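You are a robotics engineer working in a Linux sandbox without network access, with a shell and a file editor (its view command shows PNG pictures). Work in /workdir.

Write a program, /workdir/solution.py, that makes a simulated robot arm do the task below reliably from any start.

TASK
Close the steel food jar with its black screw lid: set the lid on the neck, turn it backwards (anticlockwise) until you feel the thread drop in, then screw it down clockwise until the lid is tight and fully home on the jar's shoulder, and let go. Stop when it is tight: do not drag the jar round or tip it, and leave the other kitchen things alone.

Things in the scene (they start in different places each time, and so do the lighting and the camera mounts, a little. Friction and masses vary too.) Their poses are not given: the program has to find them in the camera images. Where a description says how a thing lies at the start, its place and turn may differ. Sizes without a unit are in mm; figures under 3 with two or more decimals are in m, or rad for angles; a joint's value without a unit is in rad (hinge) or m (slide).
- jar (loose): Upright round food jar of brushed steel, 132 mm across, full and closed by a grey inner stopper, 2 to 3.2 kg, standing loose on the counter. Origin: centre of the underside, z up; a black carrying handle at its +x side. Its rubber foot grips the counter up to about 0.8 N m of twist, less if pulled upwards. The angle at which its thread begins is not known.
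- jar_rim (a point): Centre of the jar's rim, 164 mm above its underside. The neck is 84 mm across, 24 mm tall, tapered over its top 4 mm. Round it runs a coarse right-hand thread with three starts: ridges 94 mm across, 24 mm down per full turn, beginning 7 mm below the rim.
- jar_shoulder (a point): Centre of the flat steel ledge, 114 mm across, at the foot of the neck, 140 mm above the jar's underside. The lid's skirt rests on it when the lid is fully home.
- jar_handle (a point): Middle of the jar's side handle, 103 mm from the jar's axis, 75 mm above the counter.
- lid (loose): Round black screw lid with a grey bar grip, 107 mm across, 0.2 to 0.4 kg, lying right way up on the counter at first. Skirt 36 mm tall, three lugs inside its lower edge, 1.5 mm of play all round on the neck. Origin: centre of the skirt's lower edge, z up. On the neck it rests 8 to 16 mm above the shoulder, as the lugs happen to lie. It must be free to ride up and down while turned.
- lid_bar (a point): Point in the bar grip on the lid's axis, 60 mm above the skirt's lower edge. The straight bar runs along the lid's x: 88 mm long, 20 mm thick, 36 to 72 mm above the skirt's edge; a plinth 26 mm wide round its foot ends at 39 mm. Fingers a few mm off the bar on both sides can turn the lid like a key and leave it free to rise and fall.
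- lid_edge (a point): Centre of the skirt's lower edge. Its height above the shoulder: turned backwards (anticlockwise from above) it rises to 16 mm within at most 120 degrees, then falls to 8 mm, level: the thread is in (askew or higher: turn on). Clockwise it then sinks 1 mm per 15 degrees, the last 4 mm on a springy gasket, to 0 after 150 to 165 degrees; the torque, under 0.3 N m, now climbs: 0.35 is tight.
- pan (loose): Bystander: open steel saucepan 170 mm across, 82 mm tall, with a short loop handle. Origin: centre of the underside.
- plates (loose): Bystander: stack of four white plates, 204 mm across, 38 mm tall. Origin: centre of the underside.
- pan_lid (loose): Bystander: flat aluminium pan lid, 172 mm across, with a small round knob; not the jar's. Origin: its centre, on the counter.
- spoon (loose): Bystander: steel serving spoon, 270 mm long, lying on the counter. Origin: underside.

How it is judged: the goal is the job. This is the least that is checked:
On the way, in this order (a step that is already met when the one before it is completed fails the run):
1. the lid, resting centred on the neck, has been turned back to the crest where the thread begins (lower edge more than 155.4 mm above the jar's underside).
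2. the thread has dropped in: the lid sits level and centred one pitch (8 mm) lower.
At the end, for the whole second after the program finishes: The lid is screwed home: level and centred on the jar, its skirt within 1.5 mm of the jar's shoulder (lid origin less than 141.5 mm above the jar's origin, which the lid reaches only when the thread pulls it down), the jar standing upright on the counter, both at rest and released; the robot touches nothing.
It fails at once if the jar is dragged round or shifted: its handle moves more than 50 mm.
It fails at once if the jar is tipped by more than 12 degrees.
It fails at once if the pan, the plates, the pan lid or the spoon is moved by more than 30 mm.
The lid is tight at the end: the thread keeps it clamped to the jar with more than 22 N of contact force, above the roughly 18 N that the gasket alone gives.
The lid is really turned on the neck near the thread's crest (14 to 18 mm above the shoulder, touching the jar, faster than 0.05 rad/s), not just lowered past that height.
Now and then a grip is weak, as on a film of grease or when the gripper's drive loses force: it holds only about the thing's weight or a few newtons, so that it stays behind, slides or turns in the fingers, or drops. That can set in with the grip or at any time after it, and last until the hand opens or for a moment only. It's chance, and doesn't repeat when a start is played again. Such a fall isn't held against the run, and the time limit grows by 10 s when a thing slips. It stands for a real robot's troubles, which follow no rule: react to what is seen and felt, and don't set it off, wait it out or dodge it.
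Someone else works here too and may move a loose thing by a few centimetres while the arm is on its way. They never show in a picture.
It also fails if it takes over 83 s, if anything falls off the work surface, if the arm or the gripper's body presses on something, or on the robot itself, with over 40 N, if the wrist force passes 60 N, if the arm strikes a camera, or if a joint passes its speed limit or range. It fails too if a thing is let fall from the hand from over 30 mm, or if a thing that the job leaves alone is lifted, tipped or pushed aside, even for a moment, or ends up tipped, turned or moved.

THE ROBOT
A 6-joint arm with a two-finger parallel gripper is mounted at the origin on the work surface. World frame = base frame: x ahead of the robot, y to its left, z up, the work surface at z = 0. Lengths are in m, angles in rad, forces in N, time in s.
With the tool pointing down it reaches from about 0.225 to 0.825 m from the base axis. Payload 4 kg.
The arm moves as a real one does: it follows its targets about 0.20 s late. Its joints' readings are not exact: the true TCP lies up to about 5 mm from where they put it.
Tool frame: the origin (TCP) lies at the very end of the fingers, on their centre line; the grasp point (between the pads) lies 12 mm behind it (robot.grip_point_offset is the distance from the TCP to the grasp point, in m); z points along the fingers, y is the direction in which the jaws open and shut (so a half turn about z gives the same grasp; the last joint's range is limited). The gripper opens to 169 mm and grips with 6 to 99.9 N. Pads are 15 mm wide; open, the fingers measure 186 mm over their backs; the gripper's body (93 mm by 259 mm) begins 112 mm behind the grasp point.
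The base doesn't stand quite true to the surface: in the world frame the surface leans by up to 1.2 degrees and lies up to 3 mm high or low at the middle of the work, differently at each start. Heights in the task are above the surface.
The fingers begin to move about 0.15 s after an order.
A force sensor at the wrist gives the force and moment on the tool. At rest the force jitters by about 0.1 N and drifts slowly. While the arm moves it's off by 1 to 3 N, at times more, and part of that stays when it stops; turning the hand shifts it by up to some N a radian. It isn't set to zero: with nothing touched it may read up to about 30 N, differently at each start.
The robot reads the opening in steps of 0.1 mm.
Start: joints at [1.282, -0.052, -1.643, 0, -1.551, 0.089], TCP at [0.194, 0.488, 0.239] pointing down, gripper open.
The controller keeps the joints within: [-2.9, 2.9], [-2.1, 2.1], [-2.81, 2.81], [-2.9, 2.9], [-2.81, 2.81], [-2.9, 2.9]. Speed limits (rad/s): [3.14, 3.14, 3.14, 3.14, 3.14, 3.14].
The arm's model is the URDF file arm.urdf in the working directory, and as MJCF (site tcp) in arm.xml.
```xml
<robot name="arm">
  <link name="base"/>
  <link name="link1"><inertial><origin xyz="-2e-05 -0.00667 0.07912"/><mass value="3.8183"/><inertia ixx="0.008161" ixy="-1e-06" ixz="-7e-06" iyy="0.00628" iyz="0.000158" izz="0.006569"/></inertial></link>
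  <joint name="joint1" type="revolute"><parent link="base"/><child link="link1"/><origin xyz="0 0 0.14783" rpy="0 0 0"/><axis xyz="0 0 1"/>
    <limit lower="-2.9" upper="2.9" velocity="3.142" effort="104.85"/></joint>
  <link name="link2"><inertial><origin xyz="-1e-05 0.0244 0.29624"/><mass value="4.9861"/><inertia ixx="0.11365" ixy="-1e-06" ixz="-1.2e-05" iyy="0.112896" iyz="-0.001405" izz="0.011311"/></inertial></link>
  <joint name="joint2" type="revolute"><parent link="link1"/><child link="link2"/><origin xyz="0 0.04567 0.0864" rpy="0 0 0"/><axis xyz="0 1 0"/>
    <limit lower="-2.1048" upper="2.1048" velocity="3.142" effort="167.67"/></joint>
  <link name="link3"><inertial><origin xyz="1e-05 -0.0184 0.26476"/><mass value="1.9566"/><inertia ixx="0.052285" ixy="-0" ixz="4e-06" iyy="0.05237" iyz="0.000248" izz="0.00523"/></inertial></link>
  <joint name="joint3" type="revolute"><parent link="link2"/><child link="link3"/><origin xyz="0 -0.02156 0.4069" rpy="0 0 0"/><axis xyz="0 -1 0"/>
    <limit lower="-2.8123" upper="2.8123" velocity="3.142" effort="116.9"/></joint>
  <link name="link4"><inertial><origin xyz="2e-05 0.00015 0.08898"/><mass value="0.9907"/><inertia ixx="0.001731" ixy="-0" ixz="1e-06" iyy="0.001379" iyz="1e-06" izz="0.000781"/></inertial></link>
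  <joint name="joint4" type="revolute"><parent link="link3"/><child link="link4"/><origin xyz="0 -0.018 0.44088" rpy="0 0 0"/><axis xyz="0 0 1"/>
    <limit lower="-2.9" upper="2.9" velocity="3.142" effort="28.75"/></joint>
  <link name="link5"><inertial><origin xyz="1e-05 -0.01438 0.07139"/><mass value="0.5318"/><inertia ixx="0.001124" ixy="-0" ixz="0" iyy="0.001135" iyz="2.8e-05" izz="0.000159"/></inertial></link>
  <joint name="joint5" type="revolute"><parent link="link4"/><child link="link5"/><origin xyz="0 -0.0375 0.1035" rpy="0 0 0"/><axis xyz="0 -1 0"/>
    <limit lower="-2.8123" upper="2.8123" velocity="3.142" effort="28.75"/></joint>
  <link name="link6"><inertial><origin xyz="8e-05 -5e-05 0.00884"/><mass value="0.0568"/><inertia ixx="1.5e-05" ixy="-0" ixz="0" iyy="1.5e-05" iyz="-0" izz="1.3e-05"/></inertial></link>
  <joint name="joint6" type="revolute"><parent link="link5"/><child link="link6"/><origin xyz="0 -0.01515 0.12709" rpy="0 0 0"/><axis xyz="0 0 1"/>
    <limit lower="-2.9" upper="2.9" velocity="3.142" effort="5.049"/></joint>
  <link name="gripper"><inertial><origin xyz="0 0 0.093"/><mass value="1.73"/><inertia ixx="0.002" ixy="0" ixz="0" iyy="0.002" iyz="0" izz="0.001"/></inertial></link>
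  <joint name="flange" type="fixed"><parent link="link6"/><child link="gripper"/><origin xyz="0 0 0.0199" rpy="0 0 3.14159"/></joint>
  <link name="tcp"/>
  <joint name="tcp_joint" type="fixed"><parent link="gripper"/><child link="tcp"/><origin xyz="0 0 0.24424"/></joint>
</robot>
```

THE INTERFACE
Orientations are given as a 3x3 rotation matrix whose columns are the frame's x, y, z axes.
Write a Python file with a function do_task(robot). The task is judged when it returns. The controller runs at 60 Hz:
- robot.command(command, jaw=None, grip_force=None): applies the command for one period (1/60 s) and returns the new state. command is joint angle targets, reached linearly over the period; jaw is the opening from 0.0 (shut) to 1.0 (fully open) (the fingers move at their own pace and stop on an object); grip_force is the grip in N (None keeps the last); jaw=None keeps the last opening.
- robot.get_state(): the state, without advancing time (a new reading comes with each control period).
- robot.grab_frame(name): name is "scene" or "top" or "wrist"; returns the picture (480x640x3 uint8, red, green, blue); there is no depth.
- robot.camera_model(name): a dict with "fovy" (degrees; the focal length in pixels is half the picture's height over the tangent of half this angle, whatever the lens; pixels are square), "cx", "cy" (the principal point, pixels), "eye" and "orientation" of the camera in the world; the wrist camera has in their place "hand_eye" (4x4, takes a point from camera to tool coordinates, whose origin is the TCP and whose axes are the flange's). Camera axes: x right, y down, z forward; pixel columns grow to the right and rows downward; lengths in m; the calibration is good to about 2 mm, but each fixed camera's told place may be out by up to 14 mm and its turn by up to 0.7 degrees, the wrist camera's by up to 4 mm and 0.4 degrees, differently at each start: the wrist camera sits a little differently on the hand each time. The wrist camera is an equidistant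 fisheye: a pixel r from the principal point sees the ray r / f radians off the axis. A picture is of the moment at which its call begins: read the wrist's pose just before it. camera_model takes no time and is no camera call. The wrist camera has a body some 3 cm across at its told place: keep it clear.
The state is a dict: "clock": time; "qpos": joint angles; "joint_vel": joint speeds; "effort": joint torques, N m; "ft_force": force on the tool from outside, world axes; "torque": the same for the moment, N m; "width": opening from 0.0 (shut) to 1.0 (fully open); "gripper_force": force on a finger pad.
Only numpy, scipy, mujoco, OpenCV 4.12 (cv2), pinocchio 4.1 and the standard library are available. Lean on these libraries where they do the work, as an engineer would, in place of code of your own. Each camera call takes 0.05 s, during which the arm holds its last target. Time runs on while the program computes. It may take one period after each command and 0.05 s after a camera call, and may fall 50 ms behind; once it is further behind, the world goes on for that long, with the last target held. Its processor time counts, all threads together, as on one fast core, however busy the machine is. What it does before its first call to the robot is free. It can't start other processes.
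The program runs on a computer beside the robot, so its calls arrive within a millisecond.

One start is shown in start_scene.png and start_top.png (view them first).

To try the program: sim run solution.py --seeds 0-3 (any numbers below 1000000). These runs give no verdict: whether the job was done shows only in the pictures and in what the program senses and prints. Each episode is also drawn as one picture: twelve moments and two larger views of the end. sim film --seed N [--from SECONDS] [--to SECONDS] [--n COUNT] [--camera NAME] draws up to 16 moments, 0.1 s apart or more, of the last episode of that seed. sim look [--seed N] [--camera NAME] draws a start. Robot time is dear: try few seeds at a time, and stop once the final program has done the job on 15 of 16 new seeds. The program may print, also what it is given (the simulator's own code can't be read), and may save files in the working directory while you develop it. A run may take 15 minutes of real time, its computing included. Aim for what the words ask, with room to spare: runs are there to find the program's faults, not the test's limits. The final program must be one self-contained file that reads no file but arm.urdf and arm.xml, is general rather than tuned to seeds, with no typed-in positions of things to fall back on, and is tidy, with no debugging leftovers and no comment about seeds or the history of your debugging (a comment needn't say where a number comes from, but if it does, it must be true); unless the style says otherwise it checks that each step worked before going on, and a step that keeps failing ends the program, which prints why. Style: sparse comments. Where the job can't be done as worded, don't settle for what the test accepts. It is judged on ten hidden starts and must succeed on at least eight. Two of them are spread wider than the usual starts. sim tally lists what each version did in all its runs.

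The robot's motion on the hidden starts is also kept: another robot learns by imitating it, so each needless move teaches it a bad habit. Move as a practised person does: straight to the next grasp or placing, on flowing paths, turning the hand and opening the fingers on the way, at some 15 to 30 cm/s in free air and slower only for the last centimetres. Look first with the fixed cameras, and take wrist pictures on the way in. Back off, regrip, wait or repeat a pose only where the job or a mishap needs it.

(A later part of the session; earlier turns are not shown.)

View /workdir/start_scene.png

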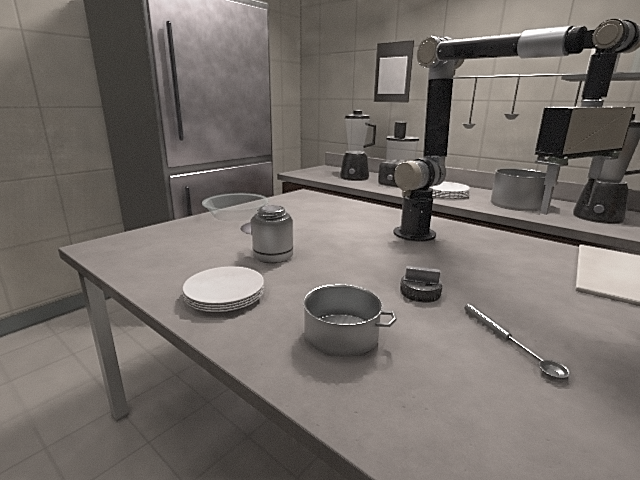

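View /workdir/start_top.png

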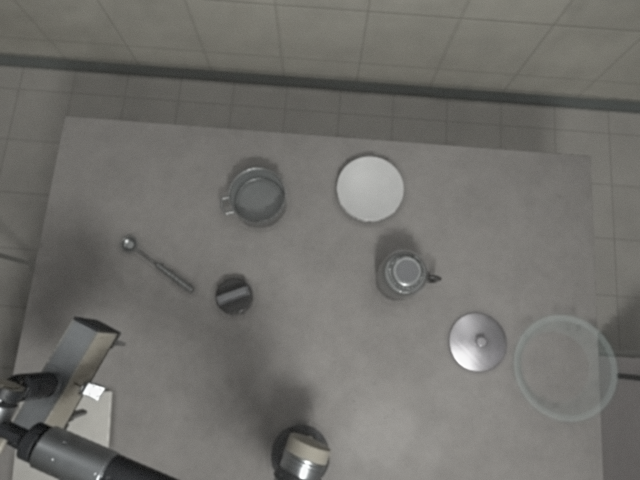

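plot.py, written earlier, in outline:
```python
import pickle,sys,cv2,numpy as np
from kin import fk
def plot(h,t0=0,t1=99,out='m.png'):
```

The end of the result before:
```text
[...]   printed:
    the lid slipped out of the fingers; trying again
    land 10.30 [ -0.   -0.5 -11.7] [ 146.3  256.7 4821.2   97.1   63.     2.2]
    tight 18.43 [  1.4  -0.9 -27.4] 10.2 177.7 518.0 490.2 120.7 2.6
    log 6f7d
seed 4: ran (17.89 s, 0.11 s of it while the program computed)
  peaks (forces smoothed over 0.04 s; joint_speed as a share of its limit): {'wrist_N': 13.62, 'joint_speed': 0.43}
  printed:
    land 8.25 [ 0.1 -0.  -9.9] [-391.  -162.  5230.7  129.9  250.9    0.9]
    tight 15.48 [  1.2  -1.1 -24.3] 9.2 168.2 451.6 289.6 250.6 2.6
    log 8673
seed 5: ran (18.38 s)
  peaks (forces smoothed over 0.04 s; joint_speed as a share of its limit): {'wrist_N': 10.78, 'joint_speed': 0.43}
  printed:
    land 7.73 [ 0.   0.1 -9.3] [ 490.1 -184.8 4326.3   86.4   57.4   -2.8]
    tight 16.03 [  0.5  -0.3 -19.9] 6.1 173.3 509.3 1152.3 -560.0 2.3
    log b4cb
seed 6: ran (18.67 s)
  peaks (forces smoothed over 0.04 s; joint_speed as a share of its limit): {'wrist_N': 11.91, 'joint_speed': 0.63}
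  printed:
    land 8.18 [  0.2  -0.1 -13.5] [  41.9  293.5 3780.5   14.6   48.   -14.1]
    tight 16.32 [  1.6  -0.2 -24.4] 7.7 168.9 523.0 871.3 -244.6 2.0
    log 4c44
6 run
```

```bash
cd /workdir; for h in 6f7d b4cb; do echo $h; grep -v '^fit' data/r_$h.txt; done; for h in 22c7 989d 6f7d 8673 b4cb 4c44; do grep '^fit' data/r_$h.txt | awk '{printf "%d ", $(NF-1)/10}'; echo; done; python -c "
from plot import *
plot('b4cb',7); plot('8673',7,out='m2.png');plot('6f7d',0,out='m3.png')"
```

View /workdir/m.png

View /workdir/m2.png

View /workdir/m3.png

```text
6f7d
held 3.53 [  0.    0.9 -48.5] [ 477.9  152.4   43.2 -542.9]
held 3.70 [ -0.    0.9 -48.6] [ 477.9  152.4   43.2 -542.8]
held 3.87 [ -0.1   0.7 -48.8] [ 475.   151.    49.1 -539.4]
held 4.03 [ -0.1   0.8 -48.9] [ 477.1  151.5   75.3 -538.3]
held 4.20 [ -0.1   0.8 -49. ] [ 478.1  150.5  113.5 -508.3]
jar 4.20 [550.5   5.6 166.8] 134.6 722.2 103.7
held 4.37 [  0.8   0.5 -55.1] [ 479.1  143.6  156.1 -441.9]
jar 4.37 [ 581.7 -117.9  165.2] 62.5 444.4 32.8
held 7.08 [ -0.    0.5 -48.6] [476.3 141.9  43.1 -89.2]
held 7.25 [ -0.1   0.6 -48.7] [476.4 141.9  43.1 -89.2]
held 7.42 [ -0.5   0.4 -48.8] [473.2 140.6  49.3 -92.3]
held 7.58 [ -0.4   0.5 -48.9] [475.2 141.4  75.5 -90.2]
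held 7.75 [ -0.3   0.5 -49. ] [476.1 141.1 113.8 -86.9]
jar 7.75 [423.5 -26.8 165.8] 250.0 111.1 120.2
held 7.92 [ -0.4   0.6 -49. ] [477.2 134.8 156.5 -81.8]
jar 7.92 [399.7 -57.3 160.4] 1000.0 41.7 86.6
held 8.07 [ -0.3   0.6 -49.1] [478.9 119.9 193.1 -79. ]
jar 8.07 [ 386. -104.  164.] 0.0 0.0 31.8
held 8.23 [ -0.3   0.6 -49.2] [481.8  91.1 225.3 -75.6]
jar 8.23 [ 381.1 -212.6  167.4] 80.0 347.2 28.1
held 8.40 [ -0.2   0.6 -49.2] [485.5  52.  243.5 -73.7]
jar 8.40 [460.7  14.2 165. ] 142.9 194.4 170.9
held 8.57 [ -0.2   0.6 -49.1] [489.2   7.8 250.5 -73.2]
jar 8.57 [446.5 -21.9 163.8] 500.0 27.8 68.1
held 8.73 [ -0.1   0.5 -49.1] [492.5 -34.6 252.2 -72.8]
jar 8.73 [495.8 -90.2 159.9] 742.9 486.1 444.1
held 8.90 [ -0.3   0.6 -49. ] [493.9 -66.1 249.7 -72.4]
jar 8.90 [516.2 -90.8 160.7] 391.3 319.4 265.6
held 9.07 [ -0.    0.6 -49.1] [497.  -83.9 243.1 -68.3]
jar 9.07 [ 509.2 -101.7  159.4] 1000.0 55.6 125.6
held 9.23 [  0.    0.6 -49. ] [496.8 -90.2 230.3 -64. ]
jar 9.23 [468.7 -51.  160. ] 333.3 41.7 49.3
land 10.30 [ -0.   -0.5 -11.7] [ 146.3  256.7 4821.2   97.1   63.     2.2]
back 10.53 [ -0.1  -0.5 -11.6] -0.0 0.3 0.3 1.5 0.0
back 10.77 [ -0.1  -0.4 -11.9] 0.2 -0.1 6.1 7.1 0.0
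back 11.00 [ -0.5  -0.7 -11.6] -0.0 0.8 17.1 93.2 0.0
back 11.23 [ -0.9  -1.4 -10.8] 0.0 12.8 29.5 178.5 0.0
back 11.43 [ -0.6  -2.3 -12.2] 2.2 24.9 40.3 42.4 1000.0
back 11.67 [ -0.7  -1.8 -17.6] 8.4 37.3 53.1 116.6 0.0
back 11.78 [ -0.6  -2.  -17.3] 8.5 43.4 59.2 131.0 0.0
tight 18.43 [  1.4  -0.9 -27.4] 10.2 177.7 518.0 490.2 120.7 2.6
b4cb
held 3.60 [ -0.1   0.4 -48.5] [ 562.6  120.1   47.1 1569.9]
held 3.77 [ -0.1   0.4 -48.5] [ 562.6  120.1   47.1 1569.9]
held 3.93 [ -0.1   0.7 -48.7] [ 558.   118.5   52.4 1569.7]
held 4.10 [ -0.1   0.5 -48.5] [ 561.8  119.4   78.4 1566.5]
held 4.27 [ -0.1   0.4 -48.7] [ 562.   117.7  111.5 1525.1]
held 4.43 [ -0.1   0.4 -48.6] [ 560.   111.1  145.2 1426.4]
held 4.60 [ -0.    0.4 -48.5] [ 555.5   97.6  176.9 1273.7]
held 4.77 [  0.1   0.4 -48.5] [ 548.4   76.7  203.6 1077.8]
held 4.93 [  0.1   0.4 -48.5] [539.4  50.  223.8 852.3]
held 5.10 [  0.1   0.4 -48.5] [530.3  20.  239.7 610.3]
jar 5.10 [ 305. -395.  164.] 0.0 0.0 0.0
held 5.27 [ -0.    0.6 -48.5] [518.6 -12.2 248.1 365.7]
jar 5.27 [ 305. -395.  164.] 0.0 0.0 0.0
held 5.43 [ -0.2   0.6 -48.2] [506.7 -45.5 252.  130.6]
jar 5.43 [ 455.1 -261.5  165.4] 461.5 361.1 250.0
held 5.60 [ -0.3   0.6 -47.6] [494.8 -79.4 253.3 -85. ]
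jar 5.60 [ 428.  -282.6  156.3] 800.0 694.4 271.9
held 5.77 [ -0.4   0.6 -47.8] [ 483.5 -112.2  253.2 -256.7]
jar 5.77 [ 427.7 -282.7  155.3] 875.0 1000.0 931.1
held 5.93 [ -0.3   0.5 -48.3] [ 471.9 -148.   250.7 -381.1]
jar 5.93 [ 427.7 -282.3  155. ] 875.0 1000.0 1000.0
held 6.10 [ -0.4   0.5 -48.1] [ 460.8 -184.3  248.9 -445.8]
jar 6.10 [ 427.9 -281.7  155.6] 871.4 972.2 871.1
held 6.27 [ -0.4   0.4 -48. ] [ 448.7 -217.   245.1 -461.5]
jar 6.27 [ 428.  -281.4  155.9] 952.4 583.3 559.9
held 6.43 [ -0.4   0.4 -48. ] [ 437.7 -248.9  242.4 -469.8]
jar 6.43 [ 427.5 -281.5  152.3] 1000.0 208.3 190.0
held 6.60 [ -0.3   0.4 -48.1] [ 431.6 -270.   236.7 -468.5]
jar 6.60 [ 431.  -296.7  154.3] 666.7 83.3 210.5
held 6.77 [ -0.3   0.5 -48.3] [ 430.4 -280.4  226.6 -465.2]
jar 6.77 [ 445.4 -301.9  157.1] 600.0 208.3 158.2
land 7.73 [ 0.   0.1 -9.3] [ 490.1 -184.8 4326.3   86.4   57.4   -2.8]
back 7.97 [ 0.4 -0.2 -9.9] 0.6 -0.5 0.6 -6.1 1000.0
back 8.20 [ 0.4 -0.2 -9.9] 0.3 -0.4 6.3 -35.7 0.0
back 8.43 [ 0.6 -0.  -9. ] -0.8 0.4 17.3 -44.6 0.0
back 8.67 [ 1.3 -0.3 -8.4] -0.3 12.2 29.8 -45.7 0.0
back 8.90 [ 1.8 -0.6 -7.7] 0.1 25.0 42.4 -119.7 0.0
back 9.13 [ 1.9 -0.4 -7.3] 0.5 37.3 55.1 -174.9 0.0
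back 9.37 [  0.4   0.4 -14.2] 8.1 51.9 67.8 -318.8 0.0
back 9.48 [  0.6   0.7 -13.8] 8.0 57.7 74.0 -304.8 0.0
tight 16.03 [  0.5  -0.3 -19.9] 6.1 173.3 509.3 1152.3 -560.0 2.3
37 82 93 94 98 98 82 86 76 83 86 83 81 83 86 86 83 86 83 81 80 83 86 83 80 77 78 84 82 67 76 79 82 74 73 70 72 77 78 73 78 83 82 73 
77 81 95 28 93 83 81 95 91 85 92 88 88 86 86 86 87 88 92 88 80 80 82 85 83 80 82 79 71 69 77 75 78 86 87 76 78 76 79 77 80 79 74 82 
16 87 80 86 87 97 92 92 93 84 86 88 91 92 89 91 90 89 86 89 90 93 85 91 90 89 92 89 90 91 89 89 90 92 92 89 89 92 89 86 89 77 80 83 84 80 81 78 80 89 78 84 
87 83 75 77 70 70 77 76 82 76 75 82 75 79 86 85 83 81 84 81 84 82 84 78 80 78 81 80 80 75 66 75 76 80 80 81 76 79 82 85 83 
69 5 65 76 87 28 90 91 87 79 84 90 82 84 79 85 82 86 84 84 81 86 86 86 85 83 86 85 85 85 88 86 82 77 78 79 81 82 76 77 75 77 86 86 80 74 
0 2 0 5 0 0 97 42 91 75 83 84 84 91 88 89 85 86 86 85 86 85 81 78 81 83 83 83 86 89 83 81 73 74 70 74 74 77 74 73 79 86 83 83 79
```

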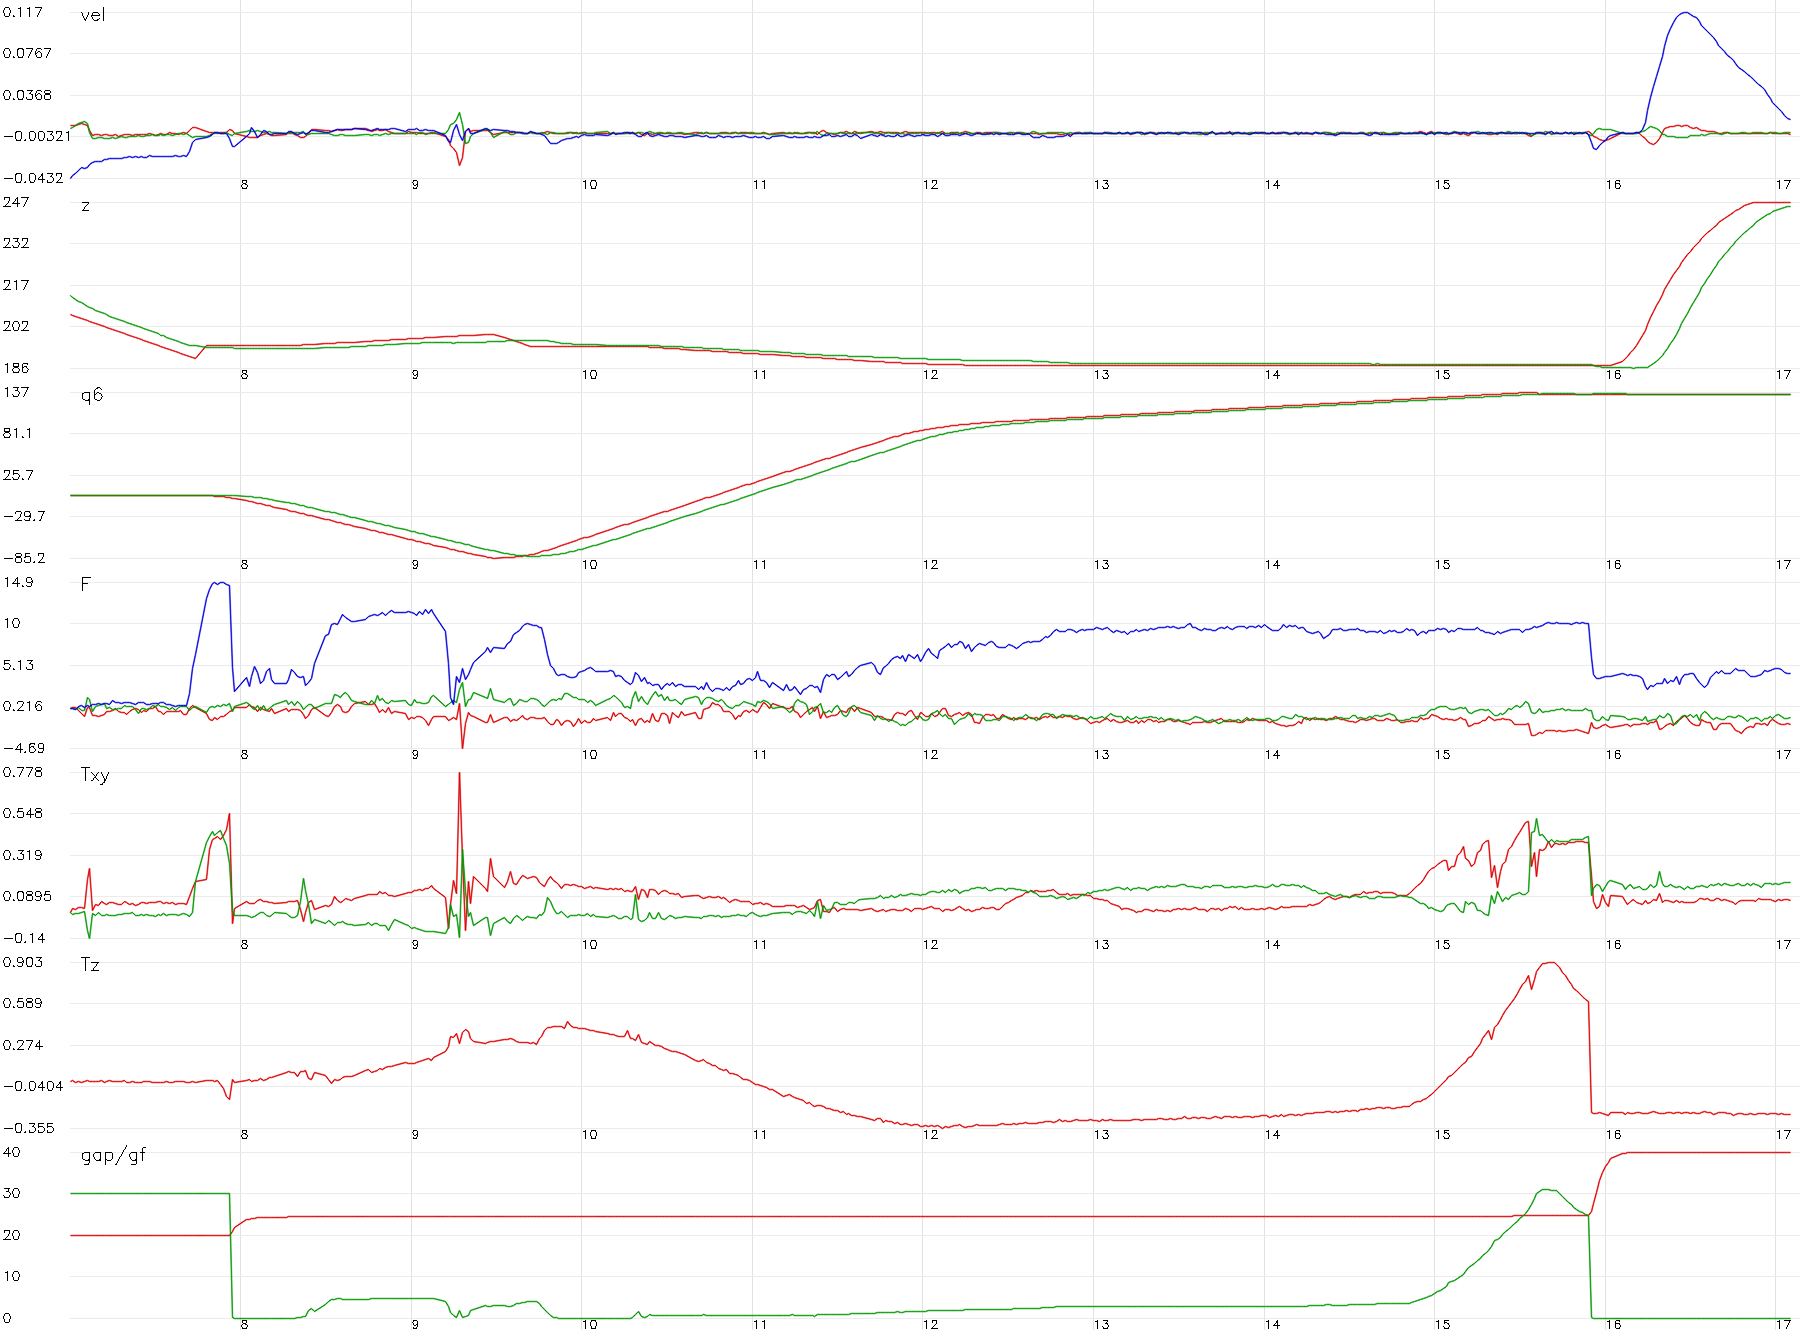

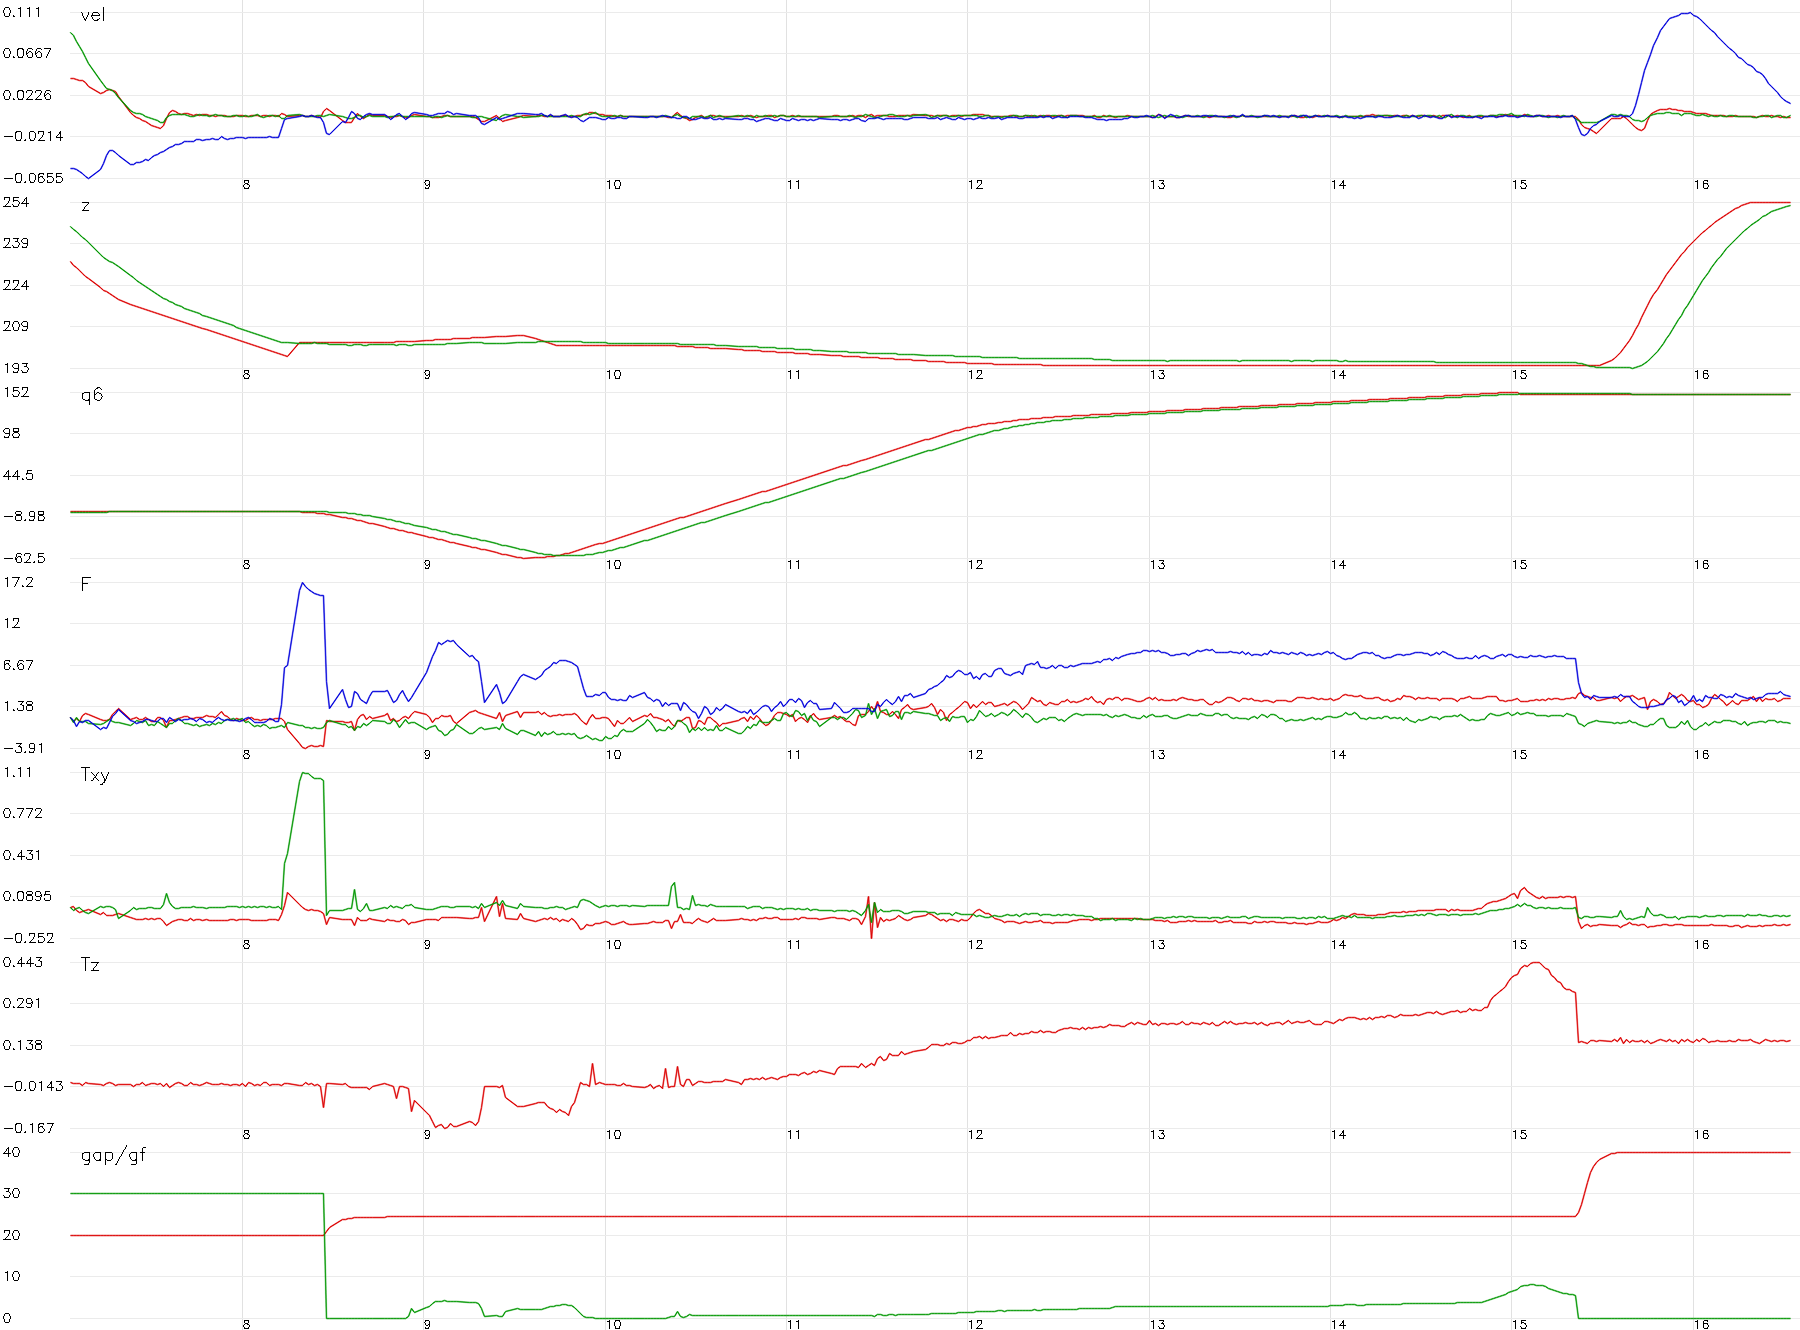

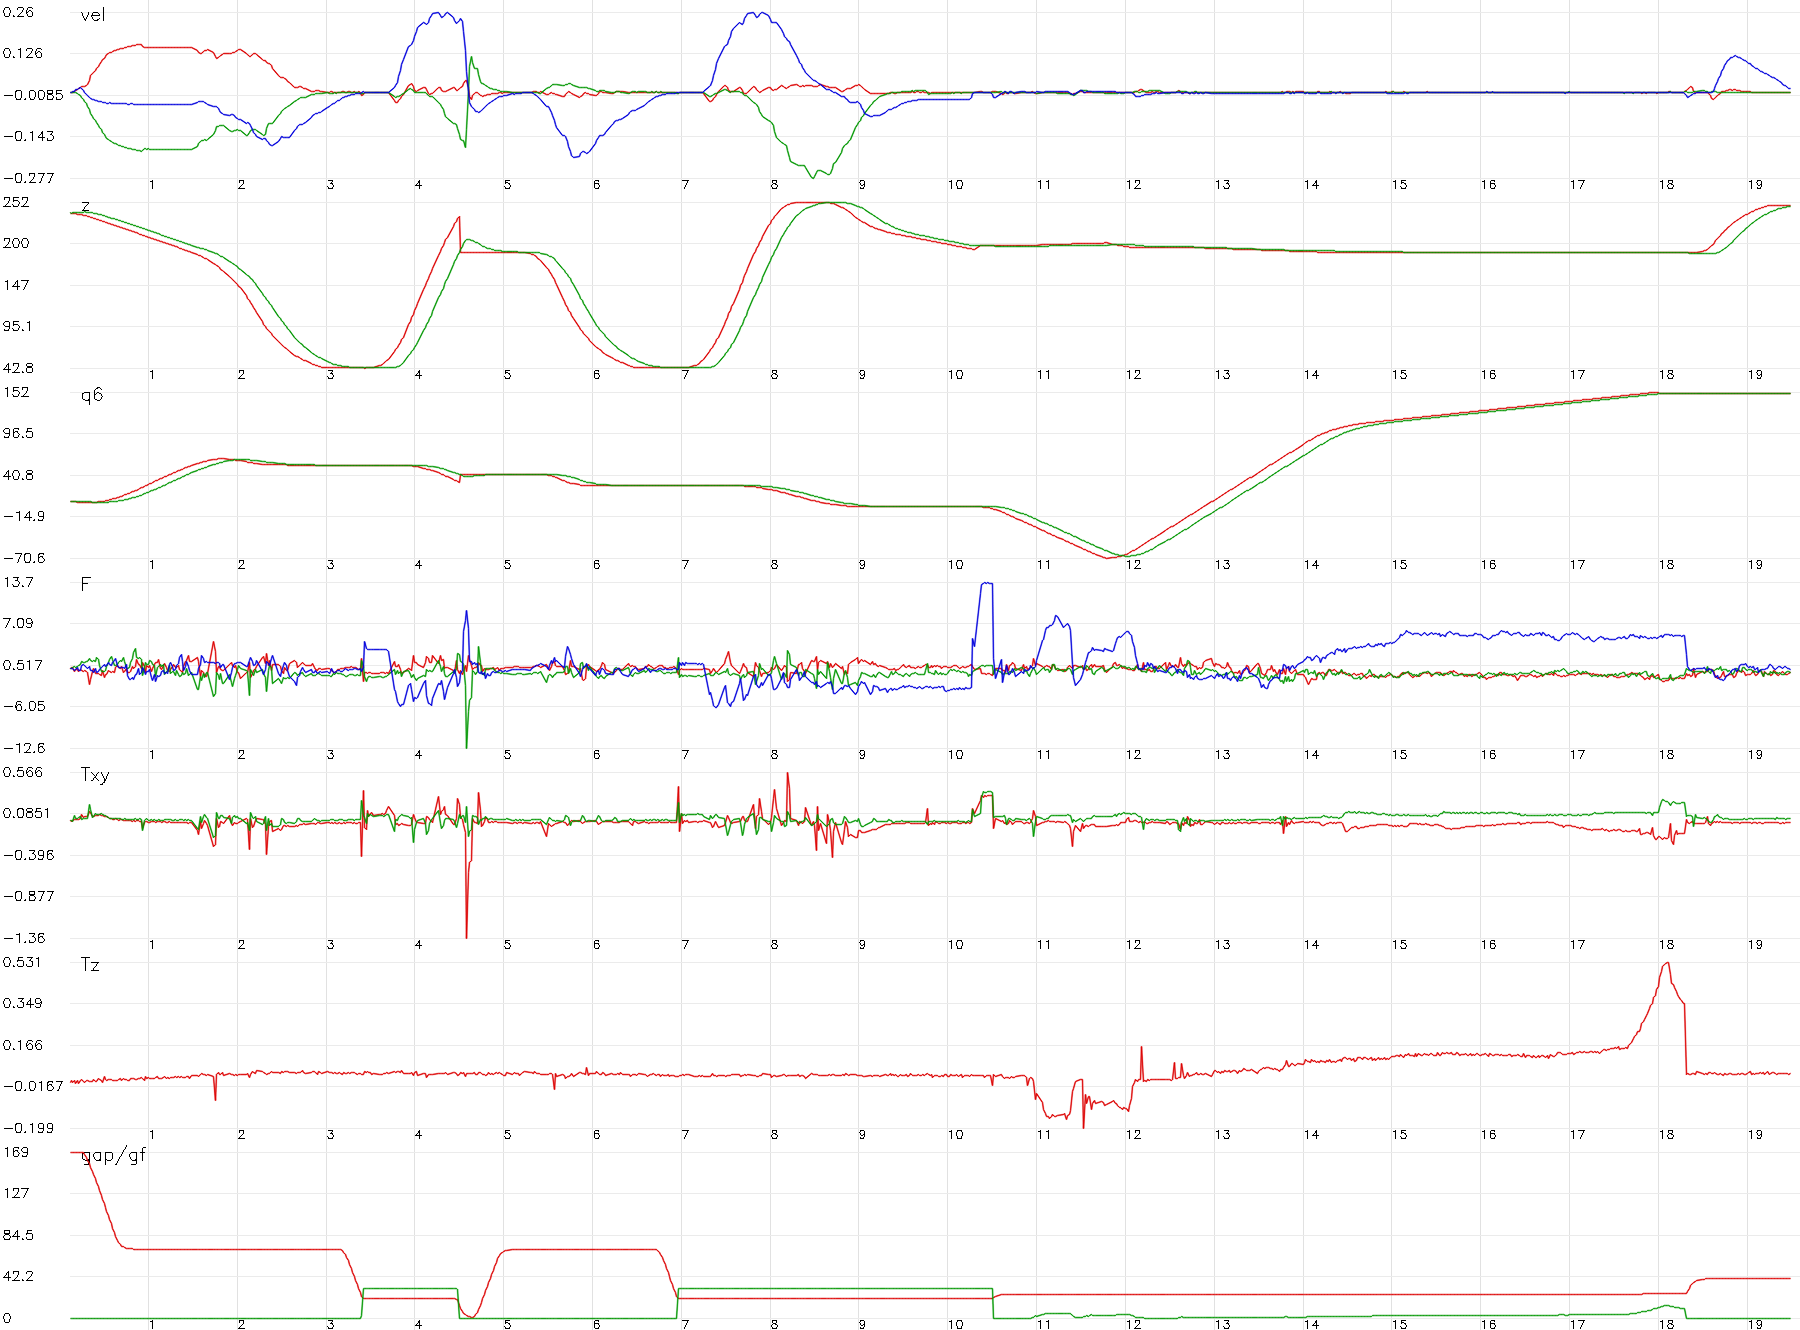

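```bash
cd /workdir; python -c "
from plot import *
frames('6f7d',7.9,9.3,n=8,crop=(0,340,250,640),k=1.3)
import pickle
for h in ('22c7','989d','6f7d','8673','b4cb','4c44'):
    L=pickle.load(open(f'data/r_{h}.pkl','rb'))['log']; V=np.array([l[3]['joint_vel'] for l in L]); i=np.unravel_index(abs(V).argmax(),V.shape); print(h,i[1],L[i[0]][3]['clock'],V[i])
"; for h in 22c7 989d 8673 4c44; do echo; grep -E '^jar' data/r_$h.txt; done
```

View /workdir/m2.png

```text
22c7 5 10.5333 1.3457223025998941
989d 5 10.7833 1.347976035921163
6f7d 5 12.65 1.3406844461099527
8673 5 10.35 1.3484555279240378
b4cb 5 10.3333 1.34960721961101
4c44 5 5.75 1.9789518769529404

jar 4.60 [ 533.7 -128.6  162.1] 382.4 472.2 101.0
jar 4.77 [472.7  -7.9 164.8] 333.3 83.3 103.8
jar 4.93 [ 496.4 -143.6  169.6] 735.8 736.1 380.0
jar 5.10 [ 495.8 -145.7  168.8] 694.4 1000.0 635.2
jar 5.27 [ 494.8 -147.1  166.9] 750.0 1000.0 804.1
jar 5.43 [ 494.2 -147.6  166. ] 895.8 666.7 610.0
jar 5.60 [ 494.1 -147.5  164.6] 888.9 250.0 245.6
jar 5.77 [ 521.8 -146.2  166.9] 444.4 250.0 188.1
jar 5.93 [ 520.4 -149.8  166.8] 428.6 194.4 81.2

jar 5.07 [540.7 209.9 159.8] 811.6 958.3 795.3
jar 5.23 [540.7 208.5 159.5] 833.3 1000.0 992.4
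jar 5.40 [541.  206.2 161.3] 1000.0 1000.0 963.4
jar 5.57 [541.3 204.9 162.7] 944.4 1000.0 948.6
jar 5.73 [541.7 203.9 164.4] 833.3 1000.0 970.8
jar 5.90 [541.9 203.2 166.4] 760.0 694.4 608.2
jar 6.07 [542.4 202.8 168.3] 703.7 375.0 364.3
jar 6.23 [558.4 215.7 163. ] 481.5 375.0 287.9
jar 6.40 [556.9 216.3 164.5] 666.7 83.3 158.8
jar 6.57 [425.4 273.2 163.2] 71.4 194.4 29.5

jar 5.82 [728.6 184.5 165.2] 500.0 27.8 43.5
jar 5.98 [720.  196.3 161.7] 133.3 208.3 31.0
jar 6.15 [634.7 220.  166.3] 680.6 1000.0 298.4
jar 6.32 [635.1 221.  164.9] 708.3 1000.0 827.3
jar 6.48 [635.2 221.2 164.3] 736.1 1000.0 915.7
jar 6.65 [635.3 221.3 163.6] 833.3 1000.0 1000.0
jar 6.82 [635.1 221.2 163.2] 894.7 527.8 546.6
jar 6.98 [636.1 225.  164. ] 416.7 166.7 136.2
jar 7.15 [645.9 243.6 163. ] 545.5 305.6 95.1
jar 7.32 [614.2 179.  163.8] 500.0 27.8 50.0

jar 5.60 [455. 130. 164.] 0.0 55.6 15.9
jar 5.77 [506.2 176.7 164.1] 631.6 263.9 232.8
jar 5.93 [510.5 176.3 173.1] 597.2 1000.0 515.3
jar 6.10 [510.6 179.6 169.6] 666.7 1000.0 755.1
jar 6.27 [510.6 180.8 168.3] 736.1 1000.0 993.4
jar 6.43 [510.6 181.3 167.4] 779.4 944.4 878.1
jar 6.60 [510.6 181.  168.2] 800.0 486.1 473.1
jar 6.77 [524.4 127.  168.2] 153.8 180.6 71.3
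jar 6.93 [510.6 130.1 167.8] 0.0 208.3 74.9
jar 7.10 [513.6 139.1 167.8] 0.0 41.7 97.3
```

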